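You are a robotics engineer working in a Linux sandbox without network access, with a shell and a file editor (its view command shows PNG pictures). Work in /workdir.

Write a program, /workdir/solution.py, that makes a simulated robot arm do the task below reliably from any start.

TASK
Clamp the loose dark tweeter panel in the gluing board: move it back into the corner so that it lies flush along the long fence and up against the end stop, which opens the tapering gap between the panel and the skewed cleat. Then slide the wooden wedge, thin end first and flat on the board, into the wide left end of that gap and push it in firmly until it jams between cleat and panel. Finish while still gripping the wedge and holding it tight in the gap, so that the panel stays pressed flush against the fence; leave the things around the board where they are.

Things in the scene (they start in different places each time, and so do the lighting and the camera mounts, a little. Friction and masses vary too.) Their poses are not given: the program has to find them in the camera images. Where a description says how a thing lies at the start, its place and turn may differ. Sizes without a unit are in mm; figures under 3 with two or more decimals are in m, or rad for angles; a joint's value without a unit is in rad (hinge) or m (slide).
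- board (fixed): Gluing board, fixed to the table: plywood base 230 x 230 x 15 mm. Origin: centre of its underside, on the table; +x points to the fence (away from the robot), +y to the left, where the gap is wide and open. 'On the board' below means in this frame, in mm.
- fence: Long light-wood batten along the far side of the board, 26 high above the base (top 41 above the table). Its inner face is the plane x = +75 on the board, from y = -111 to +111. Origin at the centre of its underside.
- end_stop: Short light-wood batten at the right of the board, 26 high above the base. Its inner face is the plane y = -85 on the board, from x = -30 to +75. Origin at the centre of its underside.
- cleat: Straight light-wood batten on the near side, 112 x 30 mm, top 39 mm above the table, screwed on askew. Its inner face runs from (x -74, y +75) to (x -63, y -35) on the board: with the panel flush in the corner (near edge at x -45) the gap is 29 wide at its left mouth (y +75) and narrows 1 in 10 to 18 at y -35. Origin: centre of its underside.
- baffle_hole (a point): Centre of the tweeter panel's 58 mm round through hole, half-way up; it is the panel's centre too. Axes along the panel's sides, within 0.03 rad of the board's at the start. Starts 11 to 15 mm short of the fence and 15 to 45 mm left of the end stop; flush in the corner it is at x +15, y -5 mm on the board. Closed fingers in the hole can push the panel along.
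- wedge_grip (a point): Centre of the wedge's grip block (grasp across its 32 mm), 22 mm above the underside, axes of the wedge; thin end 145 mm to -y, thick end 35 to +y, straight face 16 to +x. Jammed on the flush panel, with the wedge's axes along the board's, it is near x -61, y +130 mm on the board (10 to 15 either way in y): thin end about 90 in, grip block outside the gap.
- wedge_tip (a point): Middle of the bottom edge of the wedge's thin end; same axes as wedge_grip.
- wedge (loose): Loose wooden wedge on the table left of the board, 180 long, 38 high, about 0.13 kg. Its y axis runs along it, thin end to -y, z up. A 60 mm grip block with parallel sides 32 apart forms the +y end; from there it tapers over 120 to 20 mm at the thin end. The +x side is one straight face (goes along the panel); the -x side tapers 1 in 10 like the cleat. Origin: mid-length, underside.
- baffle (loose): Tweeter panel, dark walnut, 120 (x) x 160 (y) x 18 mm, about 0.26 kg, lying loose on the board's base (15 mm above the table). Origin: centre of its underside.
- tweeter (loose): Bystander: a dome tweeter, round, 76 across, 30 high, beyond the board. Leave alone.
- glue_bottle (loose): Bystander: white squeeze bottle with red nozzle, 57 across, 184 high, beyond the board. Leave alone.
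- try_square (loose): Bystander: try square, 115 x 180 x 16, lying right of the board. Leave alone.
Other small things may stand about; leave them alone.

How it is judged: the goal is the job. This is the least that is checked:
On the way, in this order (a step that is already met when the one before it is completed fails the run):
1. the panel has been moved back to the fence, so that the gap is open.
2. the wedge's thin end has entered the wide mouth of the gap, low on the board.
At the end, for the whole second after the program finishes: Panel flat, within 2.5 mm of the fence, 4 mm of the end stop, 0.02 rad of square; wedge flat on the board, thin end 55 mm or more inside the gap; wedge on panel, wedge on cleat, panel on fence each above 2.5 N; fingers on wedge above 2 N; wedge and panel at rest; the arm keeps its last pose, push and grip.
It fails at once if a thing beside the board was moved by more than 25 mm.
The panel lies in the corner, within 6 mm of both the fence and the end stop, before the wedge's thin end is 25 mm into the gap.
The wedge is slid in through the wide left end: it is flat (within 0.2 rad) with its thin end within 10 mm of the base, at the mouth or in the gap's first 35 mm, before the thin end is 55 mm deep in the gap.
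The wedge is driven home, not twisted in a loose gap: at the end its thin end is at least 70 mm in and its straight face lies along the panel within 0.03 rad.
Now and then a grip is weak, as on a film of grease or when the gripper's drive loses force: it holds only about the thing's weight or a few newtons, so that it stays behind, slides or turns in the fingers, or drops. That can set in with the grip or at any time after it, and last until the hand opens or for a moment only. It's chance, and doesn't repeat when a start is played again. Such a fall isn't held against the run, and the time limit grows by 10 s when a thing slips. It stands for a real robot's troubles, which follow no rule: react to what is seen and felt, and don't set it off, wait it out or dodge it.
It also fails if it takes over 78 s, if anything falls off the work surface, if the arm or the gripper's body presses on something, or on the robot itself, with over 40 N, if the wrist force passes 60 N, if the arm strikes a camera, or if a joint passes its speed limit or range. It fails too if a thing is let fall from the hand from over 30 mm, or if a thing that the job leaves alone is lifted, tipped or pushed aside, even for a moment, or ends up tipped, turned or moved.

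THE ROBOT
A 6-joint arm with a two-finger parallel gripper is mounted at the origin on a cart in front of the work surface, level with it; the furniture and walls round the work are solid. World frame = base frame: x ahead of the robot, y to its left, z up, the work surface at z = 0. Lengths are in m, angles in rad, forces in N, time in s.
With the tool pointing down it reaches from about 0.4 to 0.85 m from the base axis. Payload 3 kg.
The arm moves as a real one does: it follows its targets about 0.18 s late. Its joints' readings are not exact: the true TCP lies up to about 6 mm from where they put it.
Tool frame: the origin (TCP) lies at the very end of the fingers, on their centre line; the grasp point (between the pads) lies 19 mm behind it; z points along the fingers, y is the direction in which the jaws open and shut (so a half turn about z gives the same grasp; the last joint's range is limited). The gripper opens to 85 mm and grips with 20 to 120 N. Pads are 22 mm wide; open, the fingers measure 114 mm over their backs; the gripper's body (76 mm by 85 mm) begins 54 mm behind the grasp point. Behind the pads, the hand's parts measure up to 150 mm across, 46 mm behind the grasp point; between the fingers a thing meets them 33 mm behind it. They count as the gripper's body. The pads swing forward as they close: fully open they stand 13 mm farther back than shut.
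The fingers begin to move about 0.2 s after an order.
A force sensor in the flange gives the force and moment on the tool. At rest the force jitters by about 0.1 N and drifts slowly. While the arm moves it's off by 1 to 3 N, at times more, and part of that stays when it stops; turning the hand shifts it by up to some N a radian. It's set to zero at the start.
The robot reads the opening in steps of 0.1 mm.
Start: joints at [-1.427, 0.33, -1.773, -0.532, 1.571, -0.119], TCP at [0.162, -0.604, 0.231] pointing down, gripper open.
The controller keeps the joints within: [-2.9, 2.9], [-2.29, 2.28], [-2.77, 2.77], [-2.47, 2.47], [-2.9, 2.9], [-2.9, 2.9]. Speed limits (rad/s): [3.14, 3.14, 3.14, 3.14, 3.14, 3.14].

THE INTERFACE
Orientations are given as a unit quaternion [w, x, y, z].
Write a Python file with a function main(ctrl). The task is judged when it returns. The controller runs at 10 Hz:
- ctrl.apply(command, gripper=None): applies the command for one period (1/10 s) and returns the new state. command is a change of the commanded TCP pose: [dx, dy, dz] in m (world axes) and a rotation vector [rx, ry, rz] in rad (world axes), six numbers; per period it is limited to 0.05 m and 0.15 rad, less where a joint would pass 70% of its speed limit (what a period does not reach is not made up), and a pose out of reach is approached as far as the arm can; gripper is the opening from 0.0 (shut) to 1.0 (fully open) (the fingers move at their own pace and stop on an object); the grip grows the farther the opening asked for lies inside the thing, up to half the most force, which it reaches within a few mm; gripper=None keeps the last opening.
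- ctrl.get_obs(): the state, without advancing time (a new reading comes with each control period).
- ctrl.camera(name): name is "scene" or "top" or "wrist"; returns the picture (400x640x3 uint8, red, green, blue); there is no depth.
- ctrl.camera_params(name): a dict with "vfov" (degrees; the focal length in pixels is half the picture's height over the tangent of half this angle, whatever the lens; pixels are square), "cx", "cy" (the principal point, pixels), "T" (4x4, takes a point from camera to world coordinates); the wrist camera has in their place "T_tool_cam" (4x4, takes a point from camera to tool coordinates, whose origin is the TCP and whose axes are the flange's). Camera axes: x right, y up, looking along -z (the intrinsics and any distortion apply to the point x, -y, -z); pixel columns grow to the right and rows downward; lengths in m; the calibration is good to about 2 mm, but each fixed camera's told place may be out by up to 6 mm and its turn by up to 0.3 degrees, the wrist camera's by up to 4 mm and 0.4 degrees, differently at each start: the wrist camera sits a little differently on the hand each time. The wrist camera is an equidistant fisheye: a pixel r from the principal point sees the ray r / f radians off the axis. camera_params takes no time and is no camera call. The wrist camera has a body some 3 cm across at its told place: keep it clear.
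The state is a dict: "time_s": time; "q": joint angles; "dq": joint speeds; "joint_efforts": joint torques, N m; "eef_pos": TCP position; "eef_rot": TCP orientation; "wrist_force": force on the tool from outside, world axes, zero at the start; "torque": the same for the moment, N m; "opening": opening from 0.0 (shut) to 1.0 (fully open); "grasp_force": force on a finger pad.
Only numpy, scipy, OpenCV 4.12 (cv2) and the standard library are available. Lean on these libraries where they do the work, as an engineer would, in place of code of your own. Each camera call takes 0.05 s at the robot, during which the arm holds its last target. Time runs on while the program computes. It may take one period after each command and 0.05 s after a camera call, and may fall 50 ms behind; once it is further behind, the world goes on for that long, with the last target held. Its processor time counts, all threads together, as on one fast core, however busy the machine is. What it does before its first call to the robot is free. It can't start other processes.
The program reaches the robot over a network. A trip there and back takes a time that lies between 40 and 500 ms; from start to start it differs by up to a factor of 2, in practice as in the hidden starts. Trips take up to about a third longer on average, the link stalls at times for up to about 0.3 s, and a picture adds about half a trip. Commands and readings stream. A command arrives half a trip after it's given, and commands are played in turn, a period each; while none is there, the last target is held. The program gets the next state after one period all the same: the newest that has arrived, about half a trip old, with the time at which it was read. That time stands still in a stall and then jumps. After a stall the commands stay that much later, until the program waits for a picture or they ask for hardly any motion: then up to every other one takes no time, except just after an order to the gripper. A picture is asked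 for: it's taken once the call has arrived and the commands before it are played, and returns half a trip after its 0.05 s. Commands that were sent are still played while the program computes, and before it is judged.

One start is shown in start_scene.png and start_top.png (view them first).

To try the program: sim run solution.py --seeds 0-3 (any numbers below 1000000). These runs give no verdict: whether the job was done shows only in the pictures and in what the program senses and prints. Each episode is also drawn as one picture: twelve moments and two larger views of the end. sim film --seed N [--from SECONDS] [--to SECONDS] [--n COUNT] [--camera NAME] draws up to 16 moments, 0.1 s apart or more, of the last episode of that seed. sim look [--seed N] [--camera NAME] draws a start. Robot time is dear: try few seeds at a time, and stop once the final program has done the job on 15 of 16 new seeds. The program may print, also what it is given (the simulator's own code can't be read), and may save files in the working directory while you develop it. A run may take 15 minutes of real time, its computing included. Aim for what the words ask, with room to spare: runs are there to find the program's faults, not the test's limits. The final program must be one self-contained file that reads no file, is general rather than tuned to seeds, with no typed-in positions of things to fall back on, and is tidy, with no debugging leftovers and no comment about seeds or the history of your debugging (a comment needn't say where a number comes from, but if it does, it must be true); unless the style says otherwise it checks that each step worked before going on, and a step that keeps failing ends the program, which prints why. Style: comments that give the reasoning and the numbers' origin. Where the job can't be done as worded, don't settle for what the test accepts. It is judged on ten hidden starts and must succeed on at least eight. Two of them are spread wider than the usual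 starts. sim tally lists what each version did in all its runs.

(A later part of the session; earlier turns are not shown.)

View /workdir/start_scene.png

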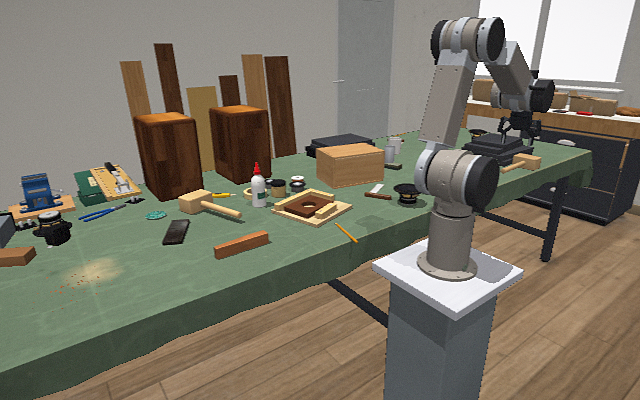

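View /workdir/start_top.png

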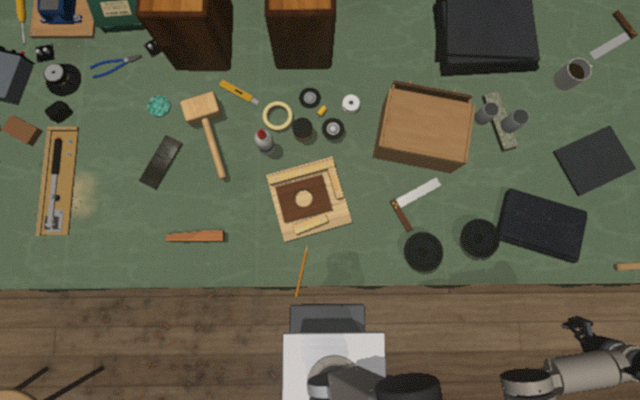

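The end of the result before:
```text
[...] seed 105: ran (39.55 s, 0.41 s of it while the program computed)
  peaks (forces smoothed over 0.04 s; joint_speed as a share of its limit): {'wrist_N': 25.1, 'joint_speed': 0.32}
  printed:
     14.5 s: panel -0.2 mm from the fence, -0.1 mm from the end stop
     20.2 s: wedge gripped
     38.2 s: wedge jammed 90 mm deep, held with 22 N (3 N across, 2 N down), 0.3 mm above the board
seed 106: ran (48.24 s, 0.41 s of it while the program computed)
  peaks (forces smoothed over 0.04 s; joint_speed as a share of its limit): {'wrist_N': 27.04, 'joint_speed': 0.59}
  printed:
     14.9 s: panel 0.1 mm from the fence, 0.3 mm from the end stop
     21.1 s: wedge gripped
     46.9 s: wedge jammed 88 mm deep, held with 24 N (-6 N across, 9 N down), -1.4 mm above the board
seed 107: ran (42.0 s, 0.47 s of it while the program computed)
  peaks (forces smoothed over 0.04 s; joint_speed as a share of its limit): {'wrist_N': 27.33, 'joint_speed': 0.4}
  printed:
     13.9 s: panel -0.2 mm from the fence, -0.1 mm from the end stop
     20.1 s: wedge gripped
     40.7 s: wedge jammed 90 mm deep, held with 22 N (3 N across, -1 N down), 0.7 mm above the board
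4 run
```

```bash
cd /workdir; sim run solution.py --seeds 108-113 | grep -v drawn
```

```text
seed 108: ran (39.04 s, 0.45 s of it while the program computed)
  peaks (forces smoothed over 0.04 s; joint_speed as a share of its limit): {'wrist_N': 27.34, 'joint_speed': 0.26}
  printed:
     14.0 s: panel 0.4 mm from the fence, 0.1 mm from the end stop
     19.7 s: wedge gripped
     37.7 s: wedge jammed 90 mm deep, held with 23 N (-1 N across, 1 N down), 0.7 mm above the board
seed 109: ran (42.08 s, 0.33 s of it while the program computed)
  peaks (forces smoothed over 0.04 s; joint_speed as a share of its limit): {'wrist_N': 28.49, 'joint_speed': 0.52}
  printed:
     14.3 s: panel 0.1 mm from the fence, 0.1 mm from the end stop
     20.9 s: wedge gripped
     40.8 s: wedge jammed 89 mm deep, held with 23 N (-4 N across, 2 N down), 0.4 mm above the board
seed 110: ran (43.83 s, 0.35 s of it while the program computed)
  peaks (forces smoothed over 0.04 s; joint_speed as a share of its limit): {'wrist_N': 25.19, 'joint_speed': 0.34}
  printed:
     17.8 s: panel -0.3 mm from the fence, 0.0 mm from the end stop
     23.7 s: wedge gripped
     42.5 s: wedge jammed 90 mm deep, held with 22 N (2 N across, 4 N down), 0.2 mm above the board
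seed 111: ran (45.93 s, 0.7 s of it while the program computed)
  peaks (forces smoothed over 0.04 s; joint_speed as a share of its limit): {'wrist_N': 30.65, 'joint_speed': 0.28}
  printed:
     14.4 s: panel -0.1 mm from the fence, 0.6 mm from the end stop
     20.4 s: wedge gripped
     44.6 s: wedge jammed 89 mm deep, held with 22 N (3 N across, 6 N down), 0.6 mm above the board
seed 112: ran (41.08 s, 0.47 s of it while the program computed)
  peaks (forces smoothed over 0.04 s; joint_speed as a share of its limit): {'wrist_N': 23.28, 'joint_speed': 0.37}
  printed:
     14.1 s: panel 0.2 mm from the fence, 0.1 mm from the end stop
     20.7 s: wedge gripped
     39.8 s: wedge jammed 90 mm deep, held with 24 N (2 N across, -2 N down), 0.4 mm above the board
seed 113: ran (43.14 s, 0.43 s of it while the program computed)
  peaks (forces smoothed over 0.04 s; joint_speed as a share of its limit): {'wrist_N': 28.98, 'joint_speed': 0.47}
  printed:
     14.1 s: panel 0.4 mm from the fence, 0.7 mm from the end stop
     20.2 s: wedge gripped
     41.8 s: wedge jammed 89 mm deep, held with 25 N (-4 N across, 4 N down), 0.5 mm above the board
6 run
```

```bash
cd /workdir; sim run solution.py --seeds 114-119
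```

```text
seed 114: ran (43.44 s, 0.31 s of it while the program computed)
  peaks (forces smoothed over 0.04 s; joint_speed as a share of its limit): {'wrist_N': 28.17, 'joint_speed': 0.29}
  printed:
     13.7 s: panel -0.1 mm from the fence, 0.0 mm from the end stop
     19.8 s: wedge gripped
     42.1 s: wedge jammed 90 mm deep, held with 24 N (-2 N across, 4 N down), 0.2 mm above the board
seed 115: ran (46.91 s, 0.38 s of it while the program computed)
  peaks (forces smoothed over 0.04 s; joint_speed as a share of its limit): {'wrist_N': 31.13, 'joint_speed': 0.53}
  printed:
     13.6 s: panel 1.1 mm from the fence, -0.0 mm from the end stop
     20.6 s: wedge gripped
     45.6 s: wedge jammed 90 mm deep, held with 25 N (4 N across, 6 N down), 0.1 mm above the board
seed 116: ran (46.89 s, 0.47 s of it while the program computed)
  peaks (forces smoothed over 0.04 s; joint_speed as a share of its limit): {'wrist_N': 21.83, 'joint_speed': 0.53}
  printed:
     15.0 s: panel 0.3 mm from the fence, 0.6 mm from the end stop
     20.8 s: wedge gripped
     45.6 s: wedge jammed 90 mm deep, held with 18 N (-10 N across, 4 N down), 0.3 mm above the board
seed 117: ran (41.88 s, 0.42 s of it while the program computed)
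  peaks (forces smoothed over 0.04 s; joint_speed as a share of its limit): {'wrist_N': 26.14, 'joint_speed': 0.26}
  printed:
     13.8 s: panel 0.2 mm from the fence, 0.7 mm from the end stop
     19.4 s: wedge gripped
     40.6 s: wedge jammed 89 mm deep, held with 21 N (2 N across, -4 N down), 0.8 mm above the board
seed 118: ran (42.05 s, 0.41 s of it while the program computed)
  peaks (forces smoothed over 0.04 s; joint_speed as a share of its limit): {'wrist_N': 24.29, 'joint_speed': 0.4}
  printed:
     13.9 s: panel 0.4 mm from the fence, 0.5 mm from the end stop
     20.0 s: wedge gripped
     40.7 s: wedge jammed 90 mm deep, held with 23 N (4 N across, -3 N down), 1.0 mm above the board
seed 119: ran (51.7 s, 0.56 s of it while the program computed)
  peaks (forces smoothed over 0.04 s; joint_speed as a share of its limit): {'wrist_N': 24.49, 'joint_speed': 0.37}
  printed:
     13.9 s: panel 0.1 mm from the fence, 0.4 mm from the end stop
     20.2 s: wedge gripped
     20.6 s: the wedge has moved in the fingers; taking it again
     31.2 s: wedge gripped
     50.4 s: wedge jammed 90 mm deep, held with 25 N (3 N across, -4 N down), 0.7 mm above the board
seed 114 drawn, picture: /workdir/pics/film_45_114.png
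seed 115 drawn, picture: /workdir/pics/film_45_115.png
seed 116 drawn, picture: /workdir/pics/film_45_116.png
seed 117 drawn, picture: /workdir/pics/film_45_117.png
seed 118 drawn, picture: /workdir/pics/film_45_118.png
seed 119 drawn, picture: /workdir/pics/film_45_119.png
6 run
```

```bash
cd /workdir; for s in $(seq 104 119); do sim film --seed $s --from 0 --to 99 --n 2 --camera top; done > films.txt; head -2 films.txt; python3 - <<'E'
import cv2,numpy as np,glob
fs=[l.split()[-1] for l in open('films.txt') if 'picture' in l]
print(cv2.imread(fs[0]).shape)
out=[]
for s in range(104,120):
    a=cv2.imread(sorted(glob.glob(f'pics/film_*_{s}.png'))[-1])[675:,600:]
    a=cv2.resize(a[110:310,150:400],None,fx=1.9,fy=1.9,interpolation=cv2.INTER_CUBIC);cv2.putText(a,str(s),(5,20),0,.7,(255,255,255),2);out.append(a)
cv2.imwrite('m.png',np.vstack([np.hstack(out[i:i+4]) for i in range(0,16,4)]))
cv2.imwrite('m2.png',cv2.imread(fs[0]))
E
```

View /workdir/m.png

View /workdir/m2.png

```text
picture: /workdir/pics/part_2_104.png
picture: /workdir/pics/part_3_105.png
(450, 1200, 3)
```

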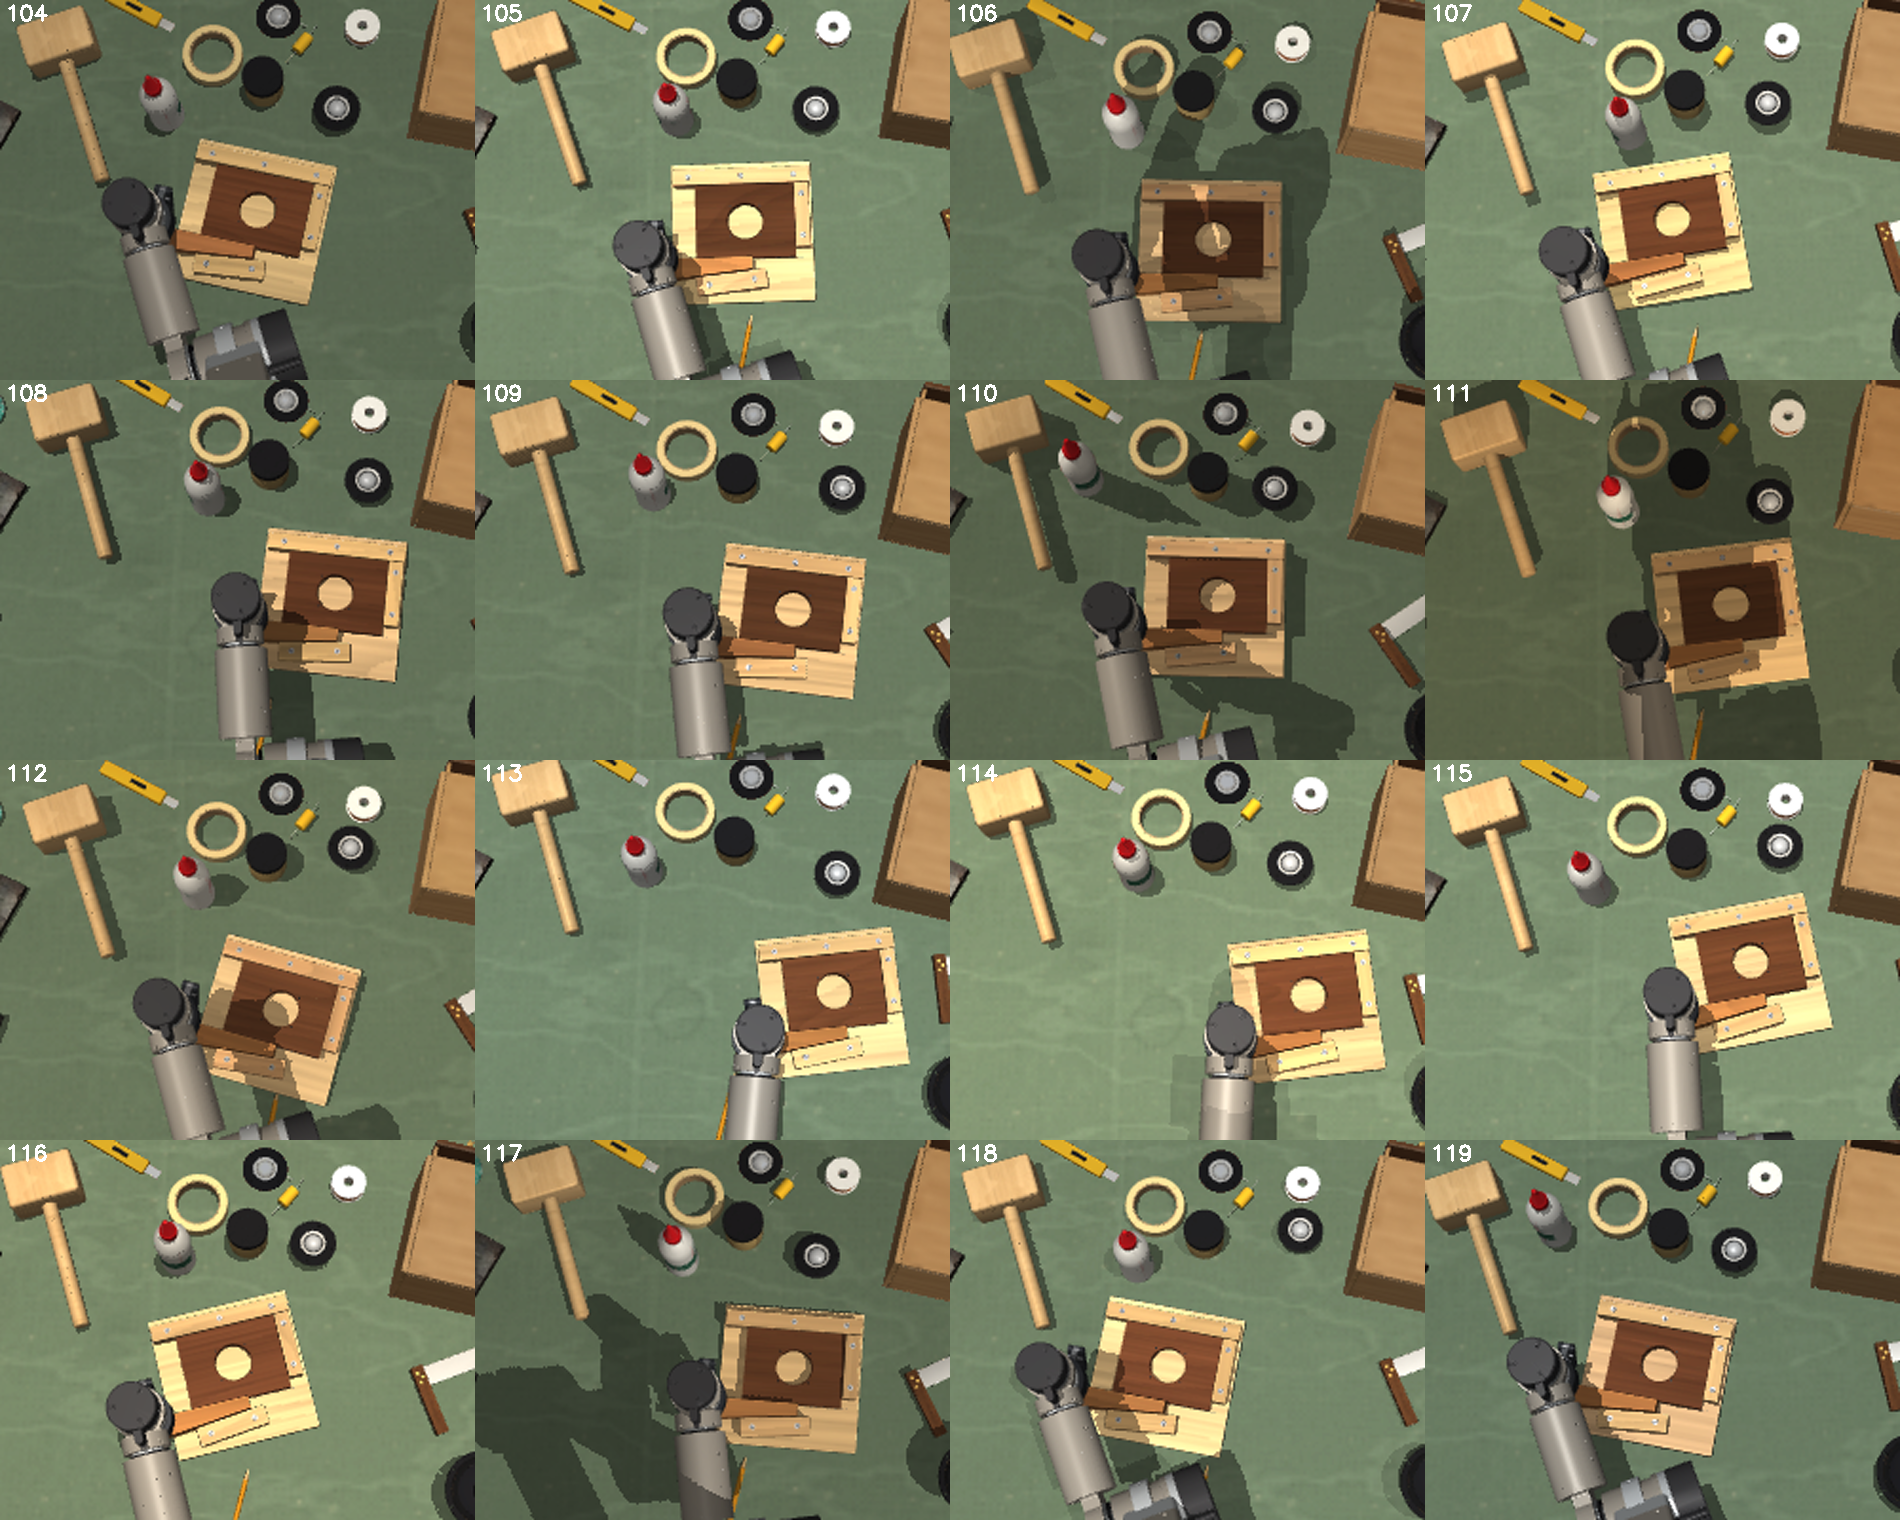

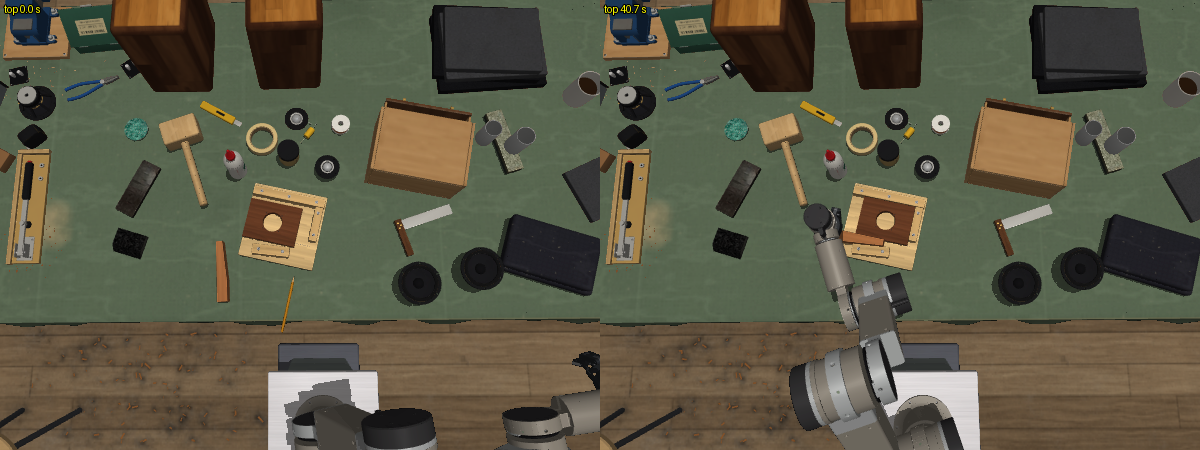

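```bash
cd /workdir; python3 - <<'E'
import cv2,numpy as np
fs=[l.split()[-1] for l in open('films.txt') if 'picture' in l]
out=[]
for s,f in zip(range(104,120),fs):
    a=cv2.imread(f);d=np.clip(cv2.absdiff(a[:,:600],a[:,600:]).astype(int)*3,0,255).astype(np.uint8)[80:345,80:500].copy();cv2.putText(d,str(s),(5,20),0,.7,(255,255,255),2);out.append(d)
cv2.imwrite('m.png',np.vstack([np.hstack(out[i:i+4]) for i in range(0,16,4)]))
E
sim tally | tail -30; grep -n -i -e dbg -e seed -e 'open(' solution.py; python3 -m pyflakes solution.py 2>&1 | head; sed -n 1,55p solution.py
```

View /workdir/m.png

```text
versions 1-3: 3 runs
version 4, dev.py: 3 runs, on seeds 1,23,26; peak wrist force 30 N, highest fall 1 mm, largest shift of a thing to be left alone 0 mm
version 5, dev.py: 4 runs, on seeds 11,20,26-27; peak wrist force 55 N, highest fall 0 mm, largest shift of a thing to be left alone 0 mm
version 6, dev.py: 2 runs, on seeds 8,11; peak wrist force 32 N, highest fall 0 mm, largest shift of a thing to be left alone 0 mm
version 7, inj_run.py: 1 runs, on seeds 2; peak wrist force 26 N, highest fall 0 mm, largest shift of a thing to be left alone 0 mm
version 8, inj_run.py: 1 runs, on seeds 4; peak wrist force 60 N, highest fall 34 mm, largest shift of a thing to be left alone 0 mm
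version 9, inj_run.py: 1 runs, on seeds 7; peak wrist force 25 N, highest fall 27 mm, largest shift of a thing to be left alone 0 mm
version 10, inj_run.py: 1 runs, on seeds 4; peak wrist force 29 N, highest fall 42 mm, largest shift of a thing to be left alone 0 mm
version 11, inj_run.py: 1 runs, on seeds 5; peak wrist force 41 N, highest fall 0 mm, largest shift of a thing to be left alone 0 mm
version 12, dev.py: 4 runs, on seeds 9,14,17,21; peak wrist force 47 N, highest fall 3 mm, largest shift of a thing to be left alone 0 mm
version 13, dev.py: 4 runs, on seeds 6,10,13-14; peak wrist force 30 N, highest fall 1 mm, largest shift of a thing to be left alone 0 mm
version 14, solution.py: 4 runs, on seeds 100-103; peak wrist force 32 N, highest fall 0 mm, largest shift of a thing to be left alone 0 mm
version 15, solution.py as it stands: 16 runs, on seeds 104-119; peak wrist force 31 N, highest fall 1 mm, largest shift of a thing to be left alone 0 mm
"""Clamp the tweeter panel in the gluing board with the wooden wedge.

1. The top camera finds the panel, the wedge, the glue bottle and the clutter roughly.
2. The wrist camera measures board and panel; the shut fingers push the panel, by its
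   hole, to the fence and on to the end stop; a second picture checks the result.
3. The wedge is taken by its grip block with the wrist camera over its thick end, where
   any slip shows, carried to the mouth of the gap and set on the board.
4. It is slid in, yielding to side forces, until it jams, and is held there.

Units are m, rad, N and s. Sizes of things are those of the task description.
"""
import cv2
import numpy as np
from scipy.ndimage import map_coordinates
from scipy.optimize import least_squares
from scipy.spatial.transform import Rotation

MM = 1e-3
UP = np.array([0.0, 0.0, 1.0])

# Board frame: origin on the table, +x to the fence, +y to the open end of the gap.
BOARD_HALF, BOARD_TOP = 115 * MM, 15 * MM
BOARD_OUTLINE = np.array([[1, -1], [1, 1], [-1, 1], [-1, -1]]) * BOARD_HALF
PANEL_HOME = np.array([15, -5]) * MM      # the panel's centre when flush in the corner
PANEL_TOP, HOLE_RADIUS = 33 * MM, 29 * MM
PANEL_OUTLINE = np.array([[60, -80], [60, 80], [-60, 80], [-60, -80]]) * MM
GAP_SIDE_X, MOUTH_Y = -45 * MM, 75 * MM   # the flush panel's near edge; the gap's mouth
TAPER = 0.1
JAM_DEPTH = 90 * MM                       # (29 mm mouth - 20 mm thin end) / taper
ENTRY_DEPTH = -10 * MM                    # the thin end is set down just before the mouth
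SELF_STANDING = 62 * MM                   # the wedge's centre of mass is over the board from 57

# Wedge frame: origin in the centre of the grip block, thin end to -y.
WEDGE_OUTLINE = np.array([[16, 35], [-16, 35], [-16, -25], [-4, -145], [16, -145]]) * MM
WEDGE_BOTTOM, WEDGE_TOP = -22 * MM, 16 * MM
WEDGE_REACH, WEDGE_HALF = 145 * MM, 16 * MM
BOTTLE_RADIUS, NOZZLE_Z = 29 * MM, 165 * MM

# Robot. With the tool down, joint 6 = joint 1 - yaw of the tool's x axis, and the TCP
# passes the base axis by ARM_OFFSET (both follow from the start pose).
ARM_OFFSET = 74 * MM
WRIST_RANGE = 2.85                        # joint 6 ends at 2.9
PERIOD = 0.1
STROKE = 85 * MM
PAD_HALF = 11 * MM

LOOK_Z = 0.21                             # fingertips above the 184 mm bottle
OVERVIEW_Z = 0.25                         # the whole board fits in the wrist picture
CHECK_Z = 0.11                            # for a closer picture of the board
GRIP_Z = 9 * MM                           # fingertips above the wedge's underside
CARRY_Z = 55 * MM                         # wedge's underside above the 41 mm battens
NARROW = 56 * MM / STROKE                 # opening that leaves 12 mm each side of the wedge
PUSH = 22.0                               # final push: firm, and far from the 60 N limit
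```

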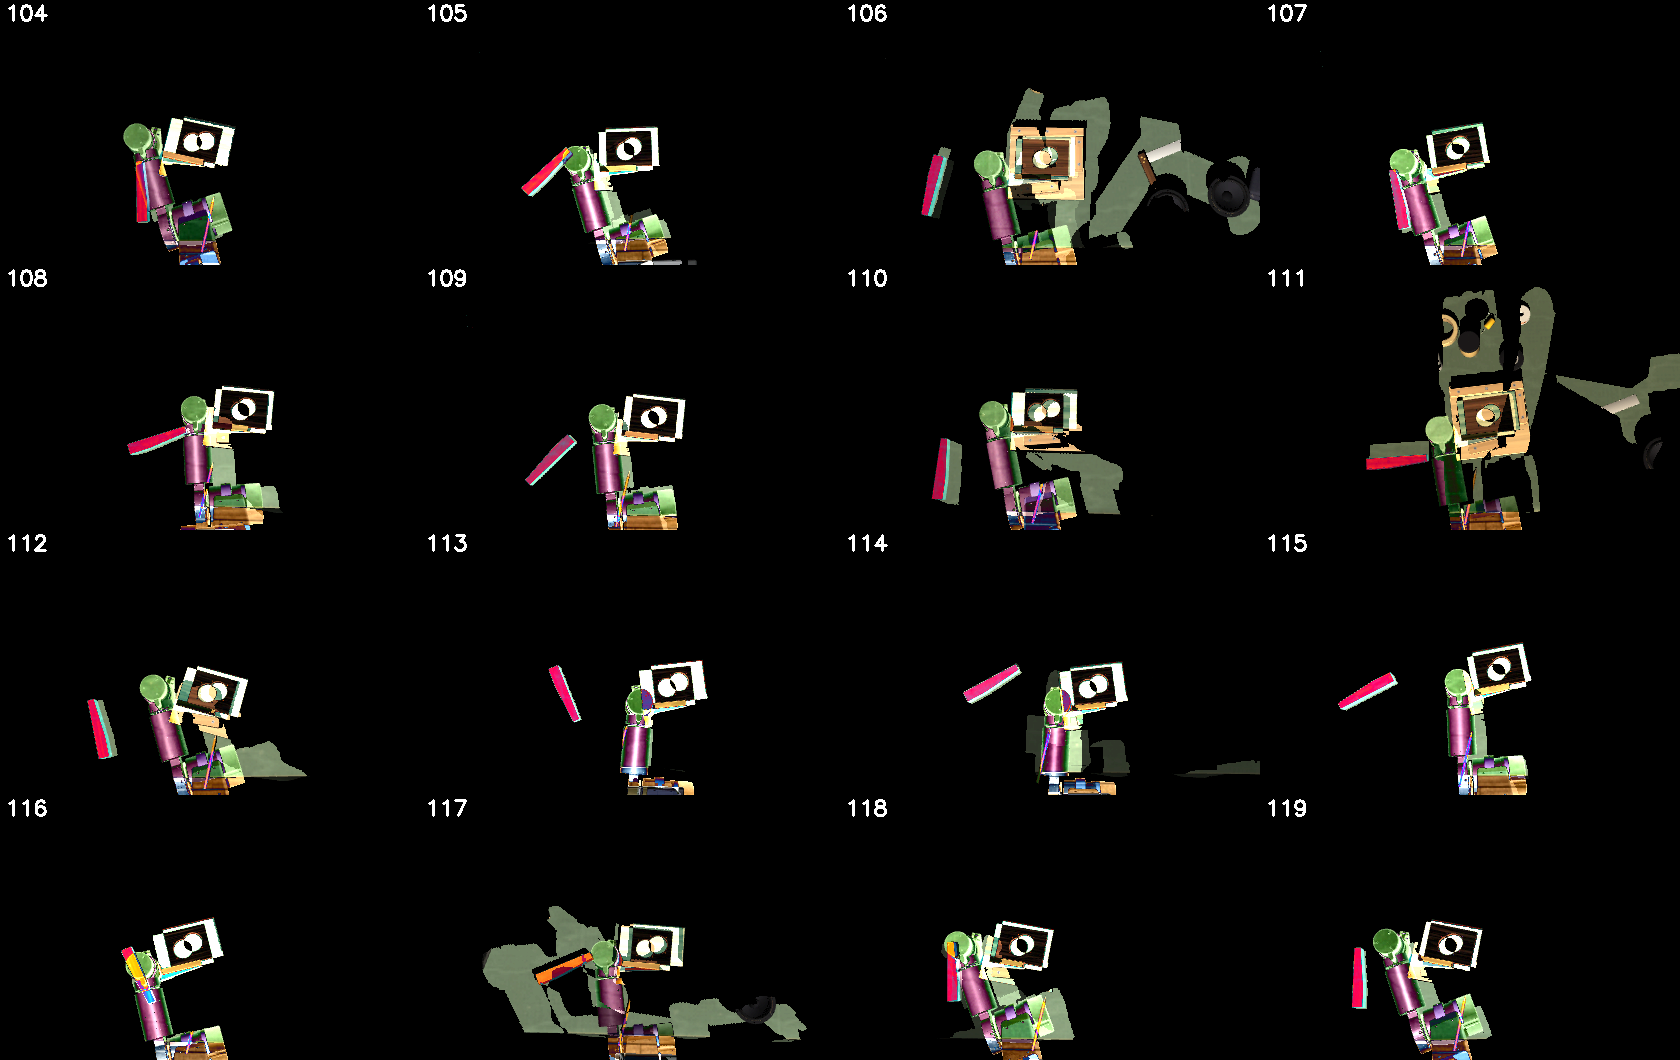

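```bash
cd /workdir; cat > t9.py <<'E'
from solution import *
import pickle
l,p=pickle.load(open('d/run_72407.pkl','rb'))     # recorded start that needed the other grip
class C:
    def __init__(s):s.s=dict(p[0][3]);s.s['dq']=np.zeros(6);s.z=[];s.mx=0
    def camera_params(s,n):return p[0][2] if n=='top' else p[1][2]
    def camera(s,n):return p[0][1] if n=='top' else min(p,key=lambda q:abs(q[3]['time_s']-20.4))[1]
    def get_obs(s):return s.s
    def apply(s,c,gripper=None):
        o=dict(s.s);o['eef_pos']=o['eef_pos']+c[:3];o['time_s']+=.1;s.mx=max(s.mx,np.linalg.norm(c[3:]))
        if gripper is not None:o['opening']=max(gripper,31/85)
        s.s=o;s.z.append(o['eef_pos'][2]);return o
c=C();J=Job(c);J.side,yaw=J.choose_grasp();print('side',J.side)
J.arm.move(at_height(J.wedge[:3,3],.064),yaw);J.close_on_wedge();c.z=[];J.lay_wedge_aside()
print(np.round(np.array(c.z[-30:])*1000),J.arm.width(),'next grasp',J.choose_grasp(),'max turn/step',c.mx)
E
python3 t9.py; mkdir -p dev && mv ed*.py t?.py ov*.py inj*.py rec.py dev.py probe*.py body1.py lib.py show.py log.py films.txt m.png m2.png d dev/; ls; sim tally | tail -1
```

```text
side -1
  3.9 s: laying the wedge down for a better grip
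[64. 64. 64. 64. 64. 64. 64. 61. 56. 51. 46. 43. 41. 36. 32. 27. 23. 18.
 16. 16. 16. 15. 14. 13. 12. 11. 10.  9.  9.  9.] 0.056 next grasp (1, np.float64(2.7342917352885165)) max turn/step 0.13333333333333333
dev
pics
solution.py
start_scene.png
start_top.png
version 15, solution.py as it stands: 16 runs, on seeds 104-119; peak wrist force 31 N, highest fall 1 mm, largest shift of a thing to be left alone 0 mm
```

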